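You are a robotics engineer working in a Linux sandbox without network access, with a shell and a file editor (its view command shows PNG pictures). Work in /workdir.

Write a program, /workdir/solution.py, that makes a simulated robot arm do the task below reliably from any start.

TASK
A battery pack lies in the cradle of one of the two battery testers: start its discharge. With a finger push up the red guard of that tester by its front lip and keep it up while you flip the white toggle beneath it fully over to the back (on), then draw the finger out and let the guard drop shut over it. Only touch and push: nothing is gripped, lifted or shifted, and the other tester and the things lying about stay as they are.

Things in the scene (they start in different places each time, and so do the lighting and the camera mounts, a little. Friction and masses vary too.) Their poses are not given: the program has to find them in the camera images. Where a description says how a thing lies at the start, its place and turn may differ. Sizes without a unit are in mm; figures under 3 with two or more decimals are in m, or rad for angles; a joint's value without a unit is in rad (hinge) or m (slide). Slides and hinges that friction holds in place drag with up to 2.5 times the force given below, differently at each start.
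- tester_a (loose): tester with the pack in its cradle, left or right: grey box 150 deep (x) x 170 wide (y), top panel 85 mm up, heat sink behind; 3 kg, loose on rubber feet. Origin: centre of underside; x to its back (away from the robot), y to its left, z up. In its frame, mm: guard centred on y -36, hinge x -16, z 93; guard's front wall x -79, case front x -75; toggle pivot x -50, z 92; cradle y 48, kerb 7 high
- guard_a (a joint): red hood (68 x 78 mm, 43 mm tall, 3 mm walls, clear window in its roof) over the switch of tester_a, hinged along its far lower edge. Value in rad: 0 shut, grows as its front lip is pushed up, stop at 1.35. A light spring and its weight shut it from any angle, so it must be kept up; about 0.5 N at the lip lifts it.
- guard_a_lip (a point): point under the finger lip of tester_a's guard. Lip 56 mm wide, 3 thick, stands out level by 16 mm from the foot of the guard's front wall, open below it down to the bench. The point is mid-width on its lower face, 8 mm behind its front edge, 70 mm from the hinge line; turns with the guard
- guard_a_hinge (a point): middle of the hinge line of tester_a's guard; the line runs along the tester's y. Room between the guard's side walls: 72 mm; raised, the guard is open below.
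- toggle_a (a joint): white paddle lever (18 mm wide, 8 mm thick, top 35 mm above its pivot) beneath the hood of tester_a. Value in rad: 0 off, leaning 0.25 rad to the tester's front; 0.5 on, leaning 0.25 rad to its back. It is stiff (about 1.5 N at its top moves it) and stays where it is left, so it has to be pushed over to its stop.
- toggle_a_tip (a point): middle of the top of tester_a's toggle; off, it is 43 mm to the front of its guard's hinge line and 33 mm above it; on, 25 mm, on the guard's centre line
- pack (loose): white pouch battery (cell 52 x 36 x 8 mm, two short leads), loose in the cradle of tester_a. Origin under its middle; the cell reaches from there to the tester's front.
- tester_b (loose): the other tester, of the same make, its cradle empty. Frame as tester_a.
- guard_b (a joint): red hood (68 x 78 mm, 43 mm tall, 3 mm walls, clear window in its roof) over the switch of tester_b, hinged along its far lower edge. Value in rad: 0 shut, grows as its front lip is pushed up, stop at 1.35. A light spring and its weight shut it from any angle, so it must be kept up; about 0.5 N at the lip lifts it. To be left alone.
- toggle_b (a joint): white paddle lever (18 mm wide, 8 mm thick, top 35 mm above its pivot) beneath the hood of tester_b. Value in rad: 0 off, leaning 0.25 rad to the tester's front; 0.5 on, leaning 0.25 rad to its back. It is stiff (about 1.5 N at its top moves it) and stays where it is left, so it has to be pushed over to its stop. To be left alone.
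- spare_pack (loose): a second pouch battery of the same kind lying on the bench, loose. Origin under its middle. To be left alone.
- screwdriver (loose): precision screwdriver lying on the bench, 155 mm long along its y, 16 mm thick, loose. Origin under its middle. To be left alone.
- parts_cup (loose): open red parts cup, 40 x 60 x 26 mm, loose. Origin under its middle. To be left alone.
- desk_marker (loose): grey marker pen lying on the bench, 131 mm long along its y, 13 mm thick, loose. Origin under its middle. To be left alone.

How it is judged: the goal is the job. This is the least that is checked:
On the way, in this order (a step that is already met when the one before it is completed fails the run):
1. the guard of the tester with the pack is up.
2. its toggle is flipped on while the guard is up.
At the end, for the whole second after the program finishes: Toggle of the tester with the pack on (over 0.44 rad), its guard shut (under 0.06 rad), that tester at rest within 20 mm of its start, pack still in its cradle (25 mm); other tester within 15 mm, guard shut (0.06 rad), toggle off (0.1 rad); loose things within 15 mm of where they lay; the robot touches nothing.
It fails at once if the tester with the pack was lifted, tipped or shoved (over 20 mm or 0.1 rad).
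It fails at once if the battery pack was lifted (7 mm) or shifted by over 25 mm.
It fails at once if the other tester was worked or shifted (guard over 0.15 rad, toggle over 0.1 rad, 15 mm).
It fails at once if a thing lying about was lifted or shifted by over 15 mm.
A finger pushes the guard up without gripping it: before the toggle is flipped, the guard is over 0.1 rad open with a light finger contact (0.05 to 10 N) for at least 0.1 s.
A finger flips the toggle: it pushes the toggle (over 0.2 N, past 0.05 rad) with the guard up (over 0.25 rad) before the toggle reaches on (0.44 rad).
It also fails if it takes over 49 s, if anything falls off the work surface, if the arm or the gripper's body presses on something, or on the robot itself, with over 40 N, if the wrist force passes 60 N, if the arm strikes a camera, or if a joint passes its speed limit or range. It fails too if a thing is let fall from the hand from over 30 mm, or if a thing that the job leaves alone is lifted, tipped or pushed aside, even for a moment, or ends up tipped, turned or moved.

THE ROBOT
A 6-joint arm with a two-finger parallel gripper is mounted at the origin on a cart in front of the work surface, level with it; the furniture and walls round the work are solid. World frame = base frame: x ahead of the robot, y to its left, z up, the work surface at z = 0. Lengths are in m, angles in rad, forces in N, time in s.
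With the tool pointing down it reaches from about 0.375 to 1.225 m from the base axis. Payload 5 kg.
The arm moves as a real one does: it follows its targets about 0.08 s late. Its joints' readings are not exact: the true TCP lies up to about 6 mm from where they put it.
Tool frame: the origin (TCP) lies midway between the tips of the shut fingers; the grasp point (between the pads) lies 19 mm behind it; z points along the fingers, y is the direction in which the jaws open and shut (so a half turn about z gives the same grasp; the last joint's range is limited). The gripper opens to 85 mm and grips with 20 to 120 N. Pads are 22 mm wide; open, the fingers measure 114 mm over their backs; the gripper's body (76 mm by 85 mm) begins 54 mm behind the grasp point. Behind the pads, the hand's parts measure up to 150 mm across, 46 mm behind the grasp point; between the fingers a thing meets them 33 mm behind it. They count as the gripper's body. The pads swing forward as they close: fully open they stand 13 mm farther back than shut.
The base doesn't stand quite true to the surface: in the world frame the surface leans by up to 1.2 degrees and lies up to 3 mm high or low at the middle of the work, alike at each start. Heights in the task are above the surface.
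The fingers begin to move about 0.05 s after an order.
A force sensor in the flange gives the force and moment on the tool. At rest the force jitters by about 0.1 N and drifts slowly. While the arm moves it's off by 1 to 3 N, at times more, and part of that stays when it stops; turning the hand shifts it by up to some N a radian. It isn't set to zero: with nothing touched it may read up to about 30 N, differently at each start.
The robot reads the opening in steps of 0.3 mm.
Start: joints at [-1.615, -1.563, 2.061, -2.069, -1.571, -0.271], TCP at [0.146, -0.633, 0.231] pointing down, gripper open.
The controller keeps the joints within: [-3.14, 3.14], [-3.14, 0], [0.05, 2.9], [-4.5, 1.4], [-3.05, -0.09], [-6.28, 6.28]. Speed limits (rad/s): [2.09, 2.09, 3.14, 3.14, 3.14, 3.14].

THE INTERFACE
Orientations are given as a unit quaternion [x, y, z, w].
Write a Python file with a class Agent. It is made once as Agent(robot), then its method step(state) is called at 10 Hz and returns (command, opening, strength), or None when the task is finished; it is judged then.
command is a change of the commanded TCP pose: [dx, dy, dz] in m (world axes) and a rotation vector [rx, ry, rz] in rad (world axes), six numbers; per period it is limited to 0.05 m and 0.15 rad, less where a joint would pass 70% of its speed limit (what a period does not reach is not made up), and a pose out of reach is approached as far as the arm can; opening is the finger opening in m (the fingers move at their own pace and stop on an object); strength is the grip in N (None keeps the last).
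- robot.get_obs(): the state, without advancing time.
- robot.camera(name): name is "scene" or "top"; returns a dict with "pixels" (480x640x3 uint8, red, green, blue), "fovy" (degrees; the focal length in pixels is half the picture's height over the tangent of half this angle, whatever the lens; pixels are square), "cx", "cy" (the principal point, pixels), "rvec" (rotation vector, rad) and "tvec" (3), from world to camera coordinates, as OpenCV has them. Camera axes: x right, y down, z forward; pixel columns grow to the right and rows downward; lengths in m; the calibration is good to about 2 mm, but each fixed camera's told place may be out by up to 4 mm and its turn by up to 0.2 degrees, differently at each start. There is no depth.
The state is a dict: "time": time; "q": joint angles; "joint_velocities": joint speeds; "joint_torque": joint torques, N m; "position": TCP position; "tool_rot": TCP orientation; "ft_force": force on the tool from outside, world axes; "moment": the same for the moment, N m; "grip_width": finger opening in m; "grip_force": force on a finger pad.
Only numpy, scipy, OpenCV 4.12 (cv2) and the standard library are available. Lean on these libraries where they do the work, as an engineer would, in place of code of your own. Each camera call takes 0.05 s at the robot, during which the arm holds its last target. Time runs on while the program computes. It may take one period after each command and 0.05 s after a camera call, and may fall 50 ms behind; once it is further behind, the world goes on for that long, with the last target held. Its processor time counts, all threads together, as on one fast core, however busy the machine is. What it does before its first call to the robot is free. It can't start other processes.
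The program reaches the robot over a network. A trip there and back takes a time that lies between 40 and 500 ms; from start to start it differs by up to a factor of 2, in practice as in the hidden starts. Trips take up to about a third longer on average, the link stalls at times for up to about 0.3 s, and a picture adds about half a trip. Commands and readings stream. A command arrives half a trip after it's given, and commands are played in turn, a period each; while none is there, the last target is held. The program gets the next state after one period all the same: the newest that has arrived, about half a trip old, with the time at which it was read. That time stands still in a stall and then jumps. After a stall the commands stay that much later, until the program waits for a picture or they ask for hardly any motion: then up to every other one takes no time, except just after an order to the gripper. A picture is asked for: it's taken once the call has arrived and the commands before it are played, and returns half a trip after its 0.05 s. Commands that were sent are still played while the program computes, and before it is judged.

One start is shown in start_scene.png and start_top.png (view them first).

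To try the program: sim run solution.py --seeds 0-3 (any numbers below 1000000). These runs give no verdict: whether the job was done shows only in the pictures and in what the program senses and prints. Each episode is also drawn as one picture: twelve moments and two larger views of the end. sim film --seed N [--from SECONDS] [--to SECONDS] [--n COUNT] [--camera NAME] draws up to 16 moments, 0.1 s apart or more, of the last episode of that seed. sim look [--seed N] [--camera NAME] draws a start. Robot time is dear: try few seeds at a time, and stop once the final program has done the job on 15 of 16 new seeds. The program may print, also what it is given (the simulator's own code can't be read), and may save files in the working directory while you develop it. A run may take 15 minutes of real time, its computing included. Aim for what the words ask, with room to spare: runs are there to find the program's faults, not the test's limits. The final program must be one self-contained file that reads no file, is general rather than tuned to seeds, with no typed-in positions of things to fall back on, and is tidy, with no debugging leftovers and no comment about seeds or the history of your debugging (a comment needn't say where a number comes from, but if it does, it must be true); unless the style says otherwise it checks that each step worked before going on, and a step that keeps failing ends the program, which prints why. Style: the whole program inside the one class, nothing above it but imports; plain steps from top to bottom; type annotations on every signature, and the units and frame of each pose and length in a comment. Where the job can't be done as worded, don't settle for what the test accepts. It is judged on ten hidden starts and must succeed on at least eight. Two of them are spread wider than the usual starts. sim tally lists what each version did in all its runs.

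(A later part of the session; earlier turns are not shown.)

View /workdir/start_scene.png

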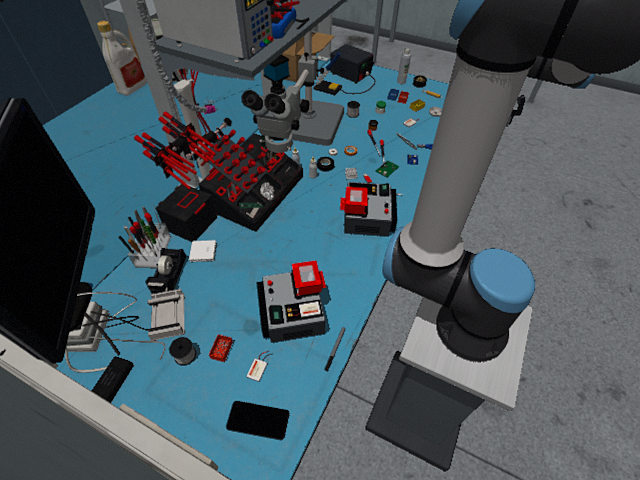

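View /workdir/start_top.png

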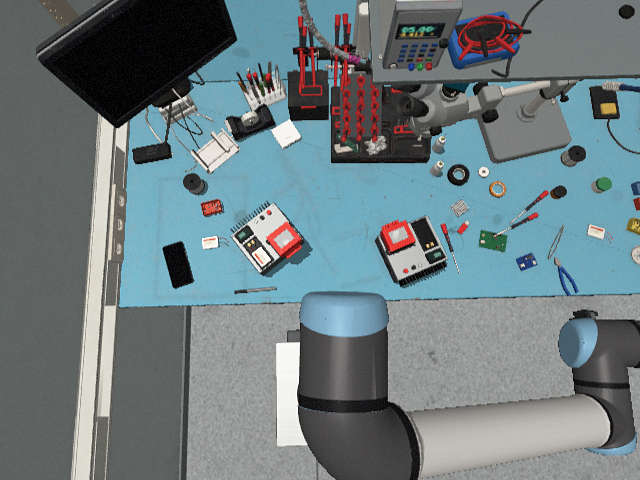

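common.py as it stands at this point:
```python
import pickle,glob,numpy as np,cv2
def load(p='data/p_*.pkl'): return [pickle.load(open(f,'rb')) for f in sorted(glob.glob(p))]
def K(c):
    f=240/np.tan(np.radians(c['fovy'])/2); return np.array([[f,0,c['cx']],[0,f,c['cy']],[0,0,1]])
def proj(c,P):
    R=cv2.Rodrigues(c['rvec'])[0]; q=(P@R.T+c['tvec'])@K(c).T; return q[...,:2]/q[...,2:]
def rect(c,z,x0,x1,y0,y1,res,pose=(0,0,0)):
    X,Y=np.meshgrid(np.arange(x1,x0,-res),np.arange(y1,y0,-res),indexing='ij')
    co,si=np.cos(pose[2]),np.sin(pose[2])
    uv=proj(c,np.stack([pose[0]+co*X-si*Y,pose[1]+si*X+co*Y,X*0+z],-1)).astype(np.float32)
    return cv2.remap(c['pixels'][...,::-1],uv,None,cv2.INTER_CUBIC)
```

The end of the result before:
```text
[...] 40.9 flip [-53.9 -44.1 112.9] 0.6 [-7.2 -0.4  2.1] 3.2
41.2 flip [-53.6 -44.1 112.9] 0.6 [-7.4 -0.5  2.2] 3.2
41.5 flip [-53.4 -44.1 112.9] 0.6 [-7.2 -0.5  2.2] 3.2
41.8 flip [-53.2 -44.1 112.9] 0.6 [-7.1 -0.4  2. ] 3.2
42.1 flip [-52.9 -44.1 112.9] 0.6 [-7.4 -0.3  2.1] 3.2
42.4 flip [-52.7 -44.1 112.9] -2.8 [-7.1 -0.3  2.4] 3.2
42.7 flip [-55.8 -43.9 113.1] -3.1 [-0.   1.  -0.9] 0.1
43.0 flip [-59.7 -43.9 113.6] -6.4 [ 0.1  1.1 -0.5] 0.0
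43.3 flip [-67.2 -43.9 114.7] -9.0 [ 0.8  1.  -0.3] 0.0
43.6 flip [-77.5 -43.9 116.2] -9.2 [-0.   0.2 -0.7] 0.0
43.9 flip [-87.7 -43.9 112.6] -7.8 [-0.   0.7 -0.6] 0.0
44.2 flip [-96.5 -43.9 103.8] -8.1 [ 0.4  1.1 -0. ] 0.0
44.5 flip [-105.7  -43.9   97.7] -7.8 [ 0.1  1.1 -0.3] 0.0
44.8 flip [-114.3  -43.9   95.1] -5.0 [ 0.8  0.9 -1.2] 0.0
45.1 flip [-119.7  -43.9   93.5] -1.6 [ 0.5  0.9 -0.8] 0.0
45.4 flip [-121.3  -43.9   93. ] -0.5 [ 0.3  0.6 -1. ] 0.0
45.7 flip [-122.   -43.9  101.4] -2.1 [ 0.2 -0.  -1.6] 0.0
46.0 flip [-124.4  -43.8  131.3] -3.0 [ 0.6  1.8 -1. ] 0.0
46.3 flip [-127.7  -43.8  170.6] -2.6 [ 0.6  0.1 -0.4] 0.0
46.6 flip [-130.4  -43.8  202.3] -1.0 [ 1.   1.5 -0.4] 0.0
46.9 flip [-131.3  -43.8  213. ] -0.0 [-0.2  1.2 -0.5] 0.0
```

```bash
cd /workdir; cat solution.py wrap.txt > e2.py; cat >> e2.py <<'E'
    def flip_toggle(s,tilt,roll):
        off,hand=s.push_pose(s.TOGGLE_OFF,tilt,roll)
        yield from s.move([off+[-.012,0,0]],hand,.03)
        f0=s.state['ft_force']
        for dx in np.arange(-.012,.0125,.002):
            yield from s.move([off+[dx,0,0]],hand,.01)
            g=s.guard_angle(s.take_pictures());f=s.heading.inv().apply(s.robot.get_obs()['ft_force']-f0)
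            print(((off+[dx,0,0])*1e3).round(1),f.round(1),round(s.state['grip_force'],2))
            if f[0]<-6.5:break
E
sim run e2.py --seeds 8; cat > v3.py <<'E'
from common import *
r=load('data/r_*')[-1];T=[]
for ph,pics,p,q in r['pics'][2:]:
    c=pics[1];o=proj(c,r['roofs'][1]).round().astype(int)-[25,25]
    im=cv2.resize(c['pixels'][o[1]:o[1]+70,o[0]:o[0]+70,::-1],None,fx=7,fy=7,interpolation=cv2.INTER_CUBIC);T.append((255*(im/255)**.6).astype(np.uint8))
T+=[T[0]*0]*(-len(T)%4);cv2.imwrite('z.png',cv2.vconcat([cv2.hconcat(T[i:i+4]) for i in range(0,len(T),4)]))
E
python3 v3.py
```

View /workdir/z.png

```text
seed 8: ran (33.02 s, 0.2 s of it while the program computed)
  peaks (forces smoothed over 0.04 s; joint_speed as a share of its limit): {'wrist_N': 13.28, 'joint_speed': 0.41}
  printed:
    at [ 0.555  0.221 -0.001] 0.51 tilts [25. 30.  0.]; guard 0.725; guard 0.725; [-79.9 -36.  114. ] [-0.3  0.3 -0.1] 0.25
    guard 0.725; [-77.9 -36.  114. ] [-1.   0.9  0.2] 0.37
    guard 0.75; [-75.9 -36.  114. ] [-0.7  0.8 -0. ] 0.35
    guard 0.775; [-73.9 -36.  114. ] [-0.6  0.9  0.2] 0.33
    guard 0.8; [-71.9 -36.  114. ] [-1.2  0.8 -0. ] 0.31
    guard 0.85; [-69.9 -36.  114. ] [-4.1  1.   2.7] 1.56
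    guard 0.85; [-67.9 -36.  114. ] [-3.8  0.9  2.8] 1.46
    guard 0.9; [-65.9 -36.  114. ] [-3.8  0.7  2.9] 1.55
    guard 0.925; [-63.9 -36.  114. ] [-4.1  0.8  3.8] 1.55
    guard 0.925; [-61.9 -36.  114. ] [-9.1 -0.4  8.6] 5.69
    guard 0.05; Done: the toggle is on and the guard is shut.
    arm_err [-3.5 -0.7 -1. ] push None q3max 2.76
seed 8 drawn, picture: /workdir/pics/film_48_8.png
1 run
```

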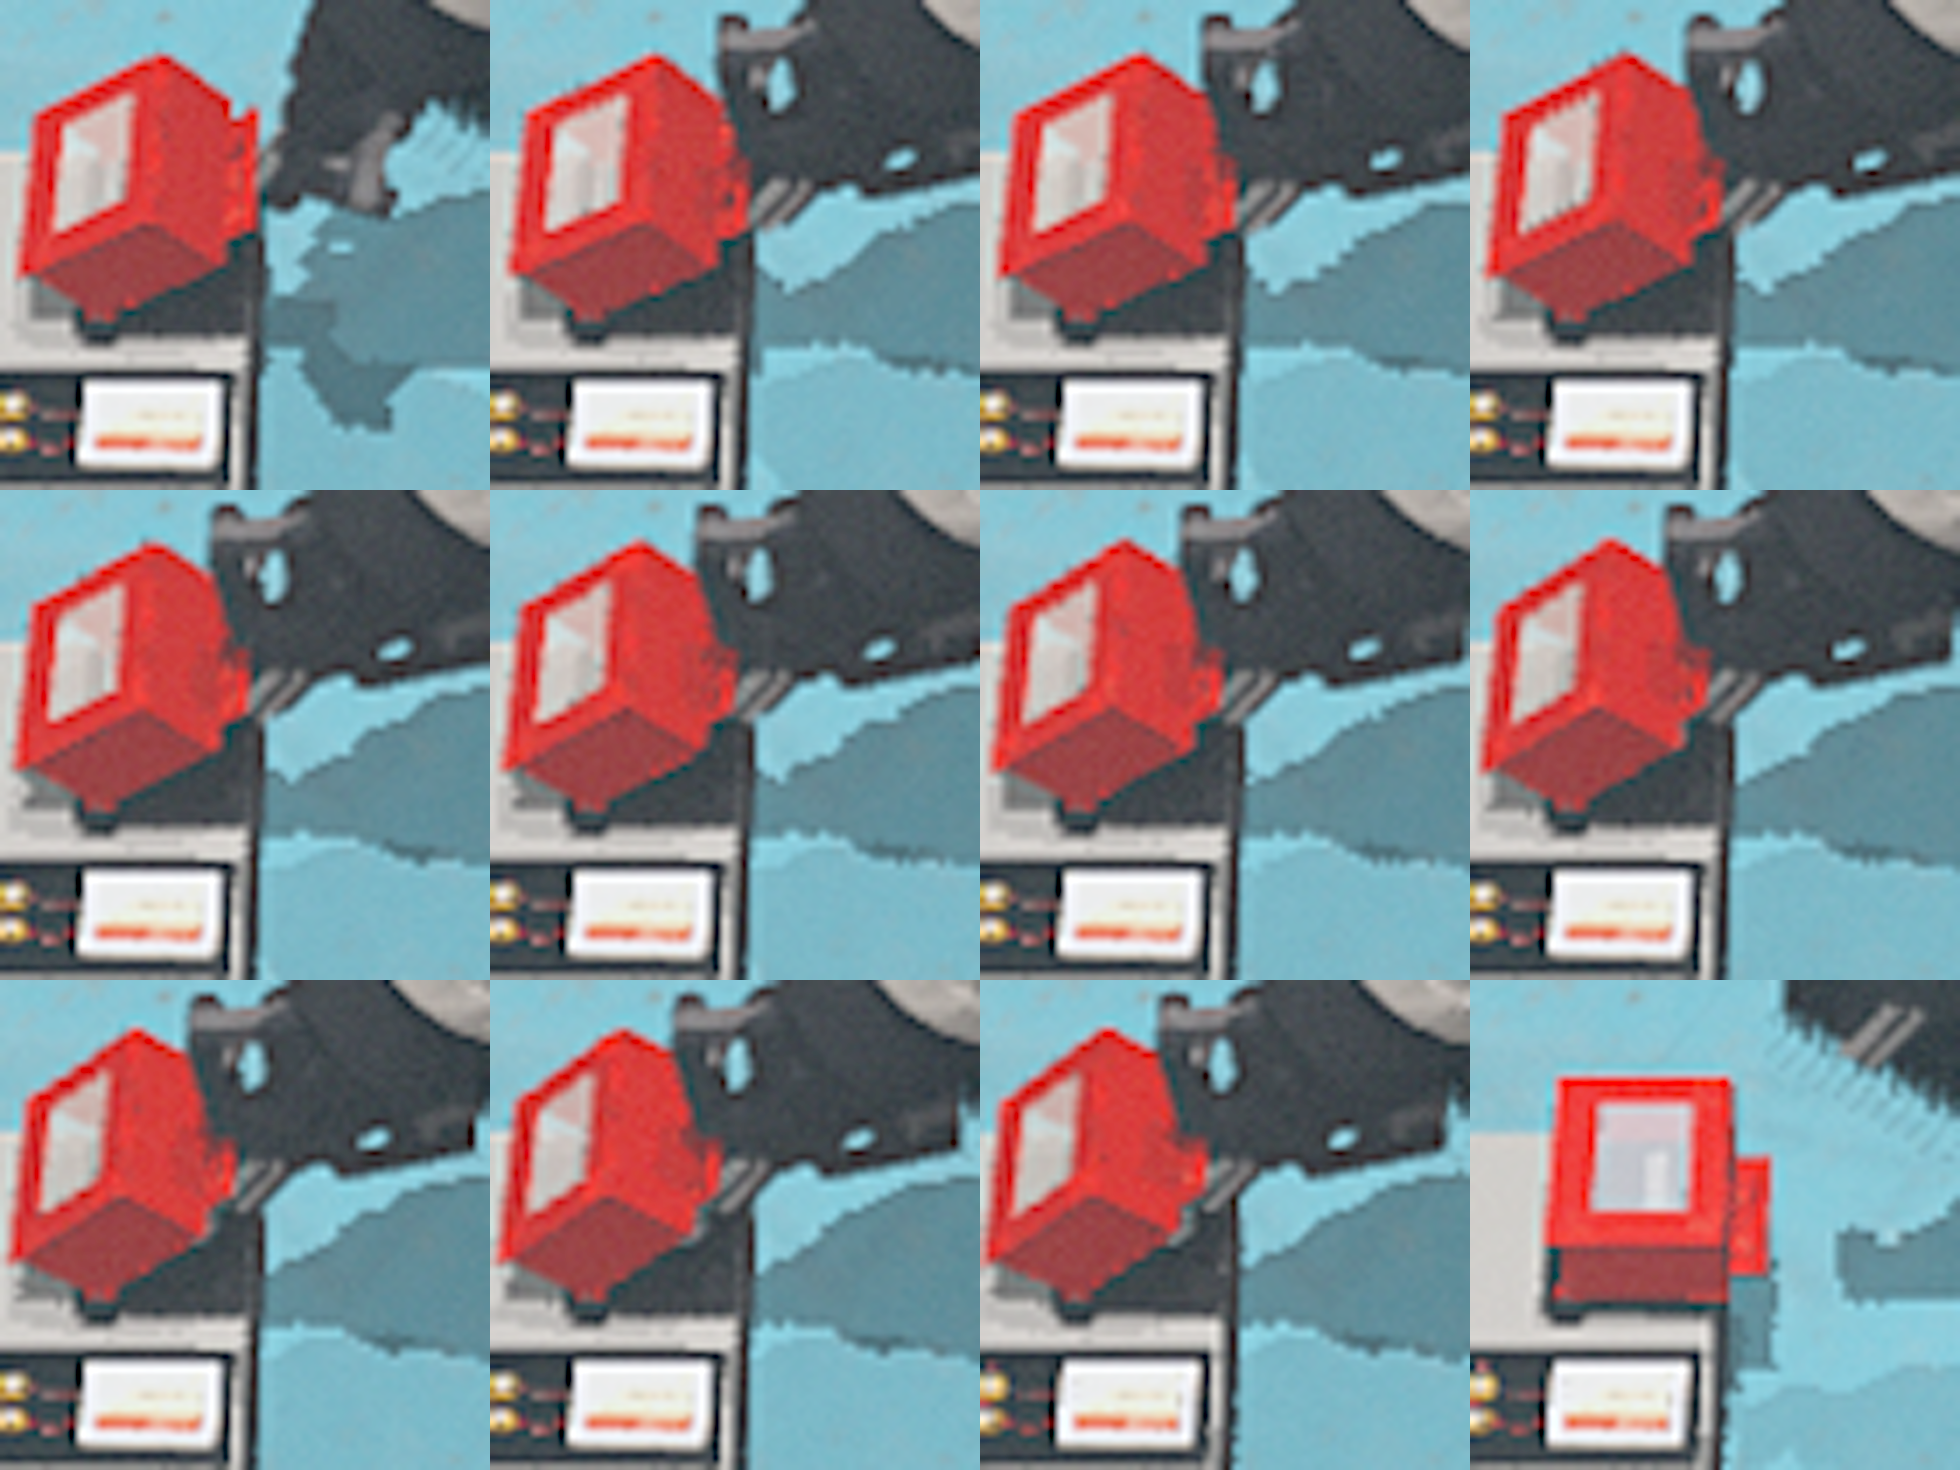

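```bash
cd /workdir; cat > geo.py <<'E'
import numpy as np, itertools, pickle
from scipy.spatial.transform import Rotation as Rot
def surf(x0,x1,y0,y1,z0,z1,h=1.5):
    g=[np.linspace(a,b,max(2,int((b-a)/h)+2)) for a,b in((x0,x1),(y0,y1),(z0,z1))]
    P=np.stack(np.meshgrid(*g,indexing='ij'),-1);m=np.ones(P.shape[:3],bool);m[1:-1,1:-1,1:-1]=0;return P[m]
def link(a,b,r,hx):
    d=np.array(b)-a;L=np.hypot(*d);d=d/L;P=surf(-hx,hx,-r,r,-r,L,2.5);P=P[(P[:,2]>0)]
    t,x=np.meshgrid(np.linspace(0,np.pi,12),np.linspace(-hx,hx,16));P=np.r_[P,np.c_[x.ravel(),r*np.cos(t).ravel(),-r*np.sin(t).ravel()]]
    ys=a+P[:,2:]*d+P[:,1:2]*[d[1],-d[0]];return np.c_[P[:,0],ys[:,0],-ys[:,1]]
def grip(w):
    h=w/2;dz=57.2-np.sqrt(57.5**2-(h-5.7)**2)
    F=np.r_[surf(-11,11,0,8,-37.5,0),surf(-7.5,7.5,8,14.5,-35,-7)]+[0,h,-dz]
    O=np.r_[surf(-7.5,7.5,8,32,-57,-35,2.5)+[0,h,-dz],link((7.5+h,44.5+dz),(13.2,101.7),6.3,19.5),link((26+h,51+dz),(58+h*.1,92),6.5,15),surf(-38,38,0,42,-80,-73,5)]
    return F*[1,-1,1],F,np.r_[O,O*[1,-1,1]]
def hand(a,b,g): return Rot.from_euler('YXZ',[-a,180+b,g],degrees=True)
H=np.array([-16,0,93.])
def theta(P):
    Q=P-H;r=np.hypot(Q[:,0],Q[:,2]);y=abs(Q[:,1])
    m=((r<78.6)&(r>60)&(y<28))|((r>60)&(r<63)&(y<39))|((r<63)&(y>36)&(y<39))
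    if not m.any(): return 0,None
    t=np.arctan2(Q[m,2],-Q[m,0])+3/r[m];i=t.argmax();return max(t[i],0),np.where(m)[0][i]
def sdf(P,b):
    b=np.array(b,float).reshape(3,2);q=abs(P-b.mean(1))-(b[:,1]-b[:,0])/2
    return (np.linalg.norm(np.maximum(q,0),axis=1)+np.minimum(q.max(1),0)).min()
GB=[(-78.5,-63,-28,28,-3,1),(-63,-60,-39,39,-3,41),(-63,5,36,39,-3,41),(-63,5,-39,-36,-3,41),(-63,5,-39,39,38,41)]
def gd(P,t):
    Q=Rot.from_euler('y',-t).apply(P-H);return min(sdf(Q,b) for b in GB)
def tf(P,a): return Rot.from_euler('y',-a).apply(P-[-50,0,92])
def td(P,a): return sdf(tf(P,a),(-4,4,-9,9,0,35))
def touch(P,a):
    Q=tf(P,a);m=abs(Q[:,1])<9;Q=Q[m]
    d=(-4-Q[:,0])/np.cos(a);m=Q[:,2]+d*np.sin(a)<35
    if not m.any(): return None,0
    i=d[m].argmin();return d[m][i],(Q[:,2]+d*np.sin(a))[m][i]
def setup(a,b,g,w):
    R=hand(a,b,g);A,B,O=[R.apply(p) for p in grip(w)]
    n=np.array([np.cos(np.radians(a)),0,np.sin(np.radians(a))])
    if (A@n).mean()+.01*A[:,2].mean()>(B@n).mean()+.01*B[:,2].mean():A,B=B,A
    return A,B,O
def ev(c,verbose=False,ze=120):
    a,b,g,w,y0=c;A,B,O=setup(a,b,g,w)
    s=A@[np.cos(.25),0,-np.sin(.25)];e=A[s>s.max()-.7].mean(0);T0=np.array([-47,y0,ze])-e
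    mo=mt=99;th=0;tl=9;lev=99
    for d in ([0,0,0],[0,3,0],[0,-3,0],[0,0,3],[0,0,-3]):
        T=T0+d;dx,l=touch(A+T,.25)
        if dx is None: return c,-99,-99,9,0,0
        T=T+[dx,0,0];lev=min(lev,l)
        for x,z,ta in ((0,0,.25),(-7.5,-.5,0),(-15,-3,-.25)):
            U=T+[x,0,z];t,i=theta(np.r_[A,B]+U);o=gd(O+U,t);tt=td(B+U,ta)
            mo=min(mo,o);mt=min(mt,tt,td(O+U,ta));th=max(th,t);tl=min(tl,t)
            if verbose: print(d,x,'th',round(t,2),'obst',round(o,1),'B-tog',round(tt,1),'lever',round(l,1),'on','AB'[int(i>=len(A))],(np.r_[A,B][i]+U-H).round())
    return c,mo,mt,th,tl,lev
if __name__=='__main__':
    from multiprocessing import Pool
    C=list(itertools.product((15,20,25,30,35,40,45),(0,15,30,40),range(-75,91,15),(0,10,15,20,25,30,40),(0,)))
    with Pool(4) as p:R=p.map(ev,C,20)
    pickle.dump(R,open('geo.pkl','wb'))
    for a in (15,20,25,30,35,40,45):
        for b in (0,15,30,40):
            L=sorted([r for r in R if r[0][:2]==(a,b)],key=lambda r:-min(r[1],r[2],(1.35-r[3])*60))[:3]
            print(a,b,' | '.join(f'g{r[0][2]} w{r[0][3]} ob{r[1]:.1f} tg{r[2]:.1f} th{r[4]:.2f}-{r[3]:.2f} l{r[5]:.0f}' for r in L))
E
time OMP_NUM_THREADS=1 OPENBLAS_NUM_THREADS=1 python3 geo.py
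```

```text
15 0 g-15 w30 ob-1.4 tg18.3 th0.85-1.17 l25 | g15 w30 ob-1.4 tg18.3 th0.85-1.17 l25 | g0 w30 ob-1.6 tg22.0 th0.81-1.07 l25
15 15 g15 w30 ob0.2 tg18.2 th0.95-1.19 l25 | g15 w25 ob-0.8 tg13.3 th0.94-1.19 l25 | g-30 w25 ob-1.4 tg9.2 th0.97-1.27 l24
15 30 g15 w30 ob1.4 tg18.6 th0.96-1.21 l22 | g30 w30 ob0.4 tg13.9 th1.08-1.32 l25 | g15 w25 ob0.3 tg13.8 th0.95-1.19 l22
15 40 g15 w40 ob2.1 tg22.0 th0.99-1.23 l22 | g15 w30 ob1.5 tg19.5 th0.96-1.21 l22 | g15 w25 ob0.6 tg14.7 th0.95-1.19 l22
20 0 g-15 w30 ob-1.0 tg18.3 th0.82-1.14 l25 | g15 w30 ob-1.0 tg18.3 th0.82-1.14 l25 | g0 w10 ob-1.3 tg2.0 th0.77-1.03 l25
20 15 g15 w30 ob0.5 tg19.5 th0.90-1.15 l26 | g15 w25 ob0.5 tg14.6 th0.90-1.15 l26 | g-30 w30 ob-0.3 tg14.5 th0.96-1.30 l25
20 30 g30 w30 ob2.7 tg15.0 th1.04-1.30 l26 | g15 w30 ob1.6 tg19.0 th0.92-1.16 l23 | g30 w25 ob0.9 tg10.1 th1.01-1.26 l26
20 40 g30 w30 ob2.9 tg16.2 th1.05-1.30 l27 | g15 w30 ob1.4 tg21.6 th0.93-1.17 l23 | g30 w25 ob0.5 tg11.4 th1.02-1.26 l27
25 0 g-15 w30 ob0.1 tg18.3 th0.79-1.11 l25 | g15 w30 ob0.1 tg18.3 th0.79-1.11 l25 | g15 w25 ob-1.0 tg13.4 th0.81-1.08 l25
25 15 g30 w30 ob1.5 tg14.8 th0.99-1.27 l25 | g-30 w30 ob1.3 tg14.6 th0.94-1.30 l25 | g15 w30 ob0.7 tg19.6 th0.83-1.12 l26
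25 30 g30 w30 ob4.8 tg16.0 th1.00-1.27 l26 | g30 w25 ob2.5 tg11.1 th0.97-1.23 l26 | g15 w30 ob1.3 tg20.6 th0.88-1.12 l23
25 40 g30 w30 ob5.6 tg17.7 th1.01-1.28 l28 | g30 w25 ob2.6 tg13.0 th0.98-1.24 l28 | g30 w40 ob11.7 tg23.2 th1.07-1.31 l28
30 0 g15 w30 ob1.0 tg18.3 th0.77-1.09 l25 | g-15 w30 ob1.0 tg18.3 th0.77-1.09 l25 | g0 w10 ob-0.9 tg2.0 th0.69-0.94 l25
30 15 g30 w30 ob3.3 tg14.9 th0.95-1.24 l25 | g-30 w30 ob2.9 tg15.3 th0.91-1.31 l25 | g30 w25 ob1.9 tg10.1 th0.92-1.20 l25
30 30 g30 w30 ob7.3 tg17.6 th0.97-1.26 l27 | g30 w25 ob4.8 tg12.8 th0.94-1.22 l27 | g30 w40 ob12.3 tg25.0 th1.01-1.30 l27
30 40 g30 w30 ob7.4 tg18.3 th0.97-1.24 l22 | g30 w40 ob13.6 tg23.7 th1.02-1.27 l22 | g30 w25 ob4.3 tg13.6 th0.94-1.21 l22
35 0 g15 w30 ob2.3 tg18.9 th0.75-1.09 l25 | g-15 w30 ob2.3 tg18.9 th0.75-1.09 l25 | g-45 w25 ob0.1 tg8.6 th1.00-1.31 l25
35 15 g30 w30 ob5.2 tg15.7 th0.92-1.22 l26 | g30 w25 ob3.7 tg10.9 th0.88-1.17 l26 | g-15 w30 ob3.2 tg16.6 th0.72-1.12 l25
35 30 g30 w30 ob8.8 tg18.1 th0.93-1.23 l22 | g30 w25 ob6.3 tg13.3 th0.90-1.19 l22 | g30 w20 ob3.9 tg8.6 th0.87-1.15 l22
35 40 g30 w30 ob9.6 tg19.6 th0.93-1.20 l22 | g30 w40 ob13.8 tg24.3 th0.97-1.22 l22 | g30 w25 ob6.4 tg14.8 th0.90-1.18 l22
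40 0 g15 w30 ob2.8 tg18.9 th0.72-1.09 l25 | g-15 w30 ob2.8 tg18.9 th0.72-1.09 l25 | g-45 w25 ob2.7 tg8.4 th0.98-1.29 l25
40 15 g30 w30 ob6.9 tg16.5 th0.89-1.20 l26 | g30 w25 ob5.3 tg11.8 th0.85-1.15 l26 | g30 w40 ob10.6 tg26.3 th0.94-1.26 l26
40 30 g30 w30 ob10.5 tg18.7 th0.89-1.19 l22 | g30 w25 ob7.8 tg13.9 th0.86-1.16 l22 | g30 w20 ob5.4 tg9.1 th0.83-1.12 l22
40 40 g30 w30 ob11.9 tg21.4 th0.91-1.17 l23 | g30 w25 ob8.7 tg16.5 th0.87-1.15 l23 | g30 w20 ob5.5 tg11.7 th0.84-1.13 l23
45 0 g-45 w25 ob5.0 tg8.2 th0.96-1.28 l25 | g45 w25 ob5.0 tg8.2 th0.96-1.28 l25 | g-15 w30 ob3.6 tg18.9 th0.70-1.08 l25
45 15 g30 w30 ob8.9 tg18.1 th0.88-1.19 l27 | g30 w25 ob7.1 tg13.3 th0.84-1.14 l27 | g-15 w30 ob6.9 tg16.3 th0.69-1.15 l25
45 30 g30 w30 ob12.9 tg20.5 th0.87-1.14 l23 | g30 w25 ob10.0 tg15.6 th0.84-1.14 l23 | g30 w20 ob7.3 tg10.8 th0.81-1.11 l23
45 40 g30 w30 ob11.8 tg22.5 th0.88-1.13 l24 | g30 w25 ob10.5 tg17.5 th0.85-1.12 l24 | g30 w20 ob7.2 tg12.6 th0.81-1.10 l24

real	0m5.730s
user	0m20.602s
sys	0m0.625s
```

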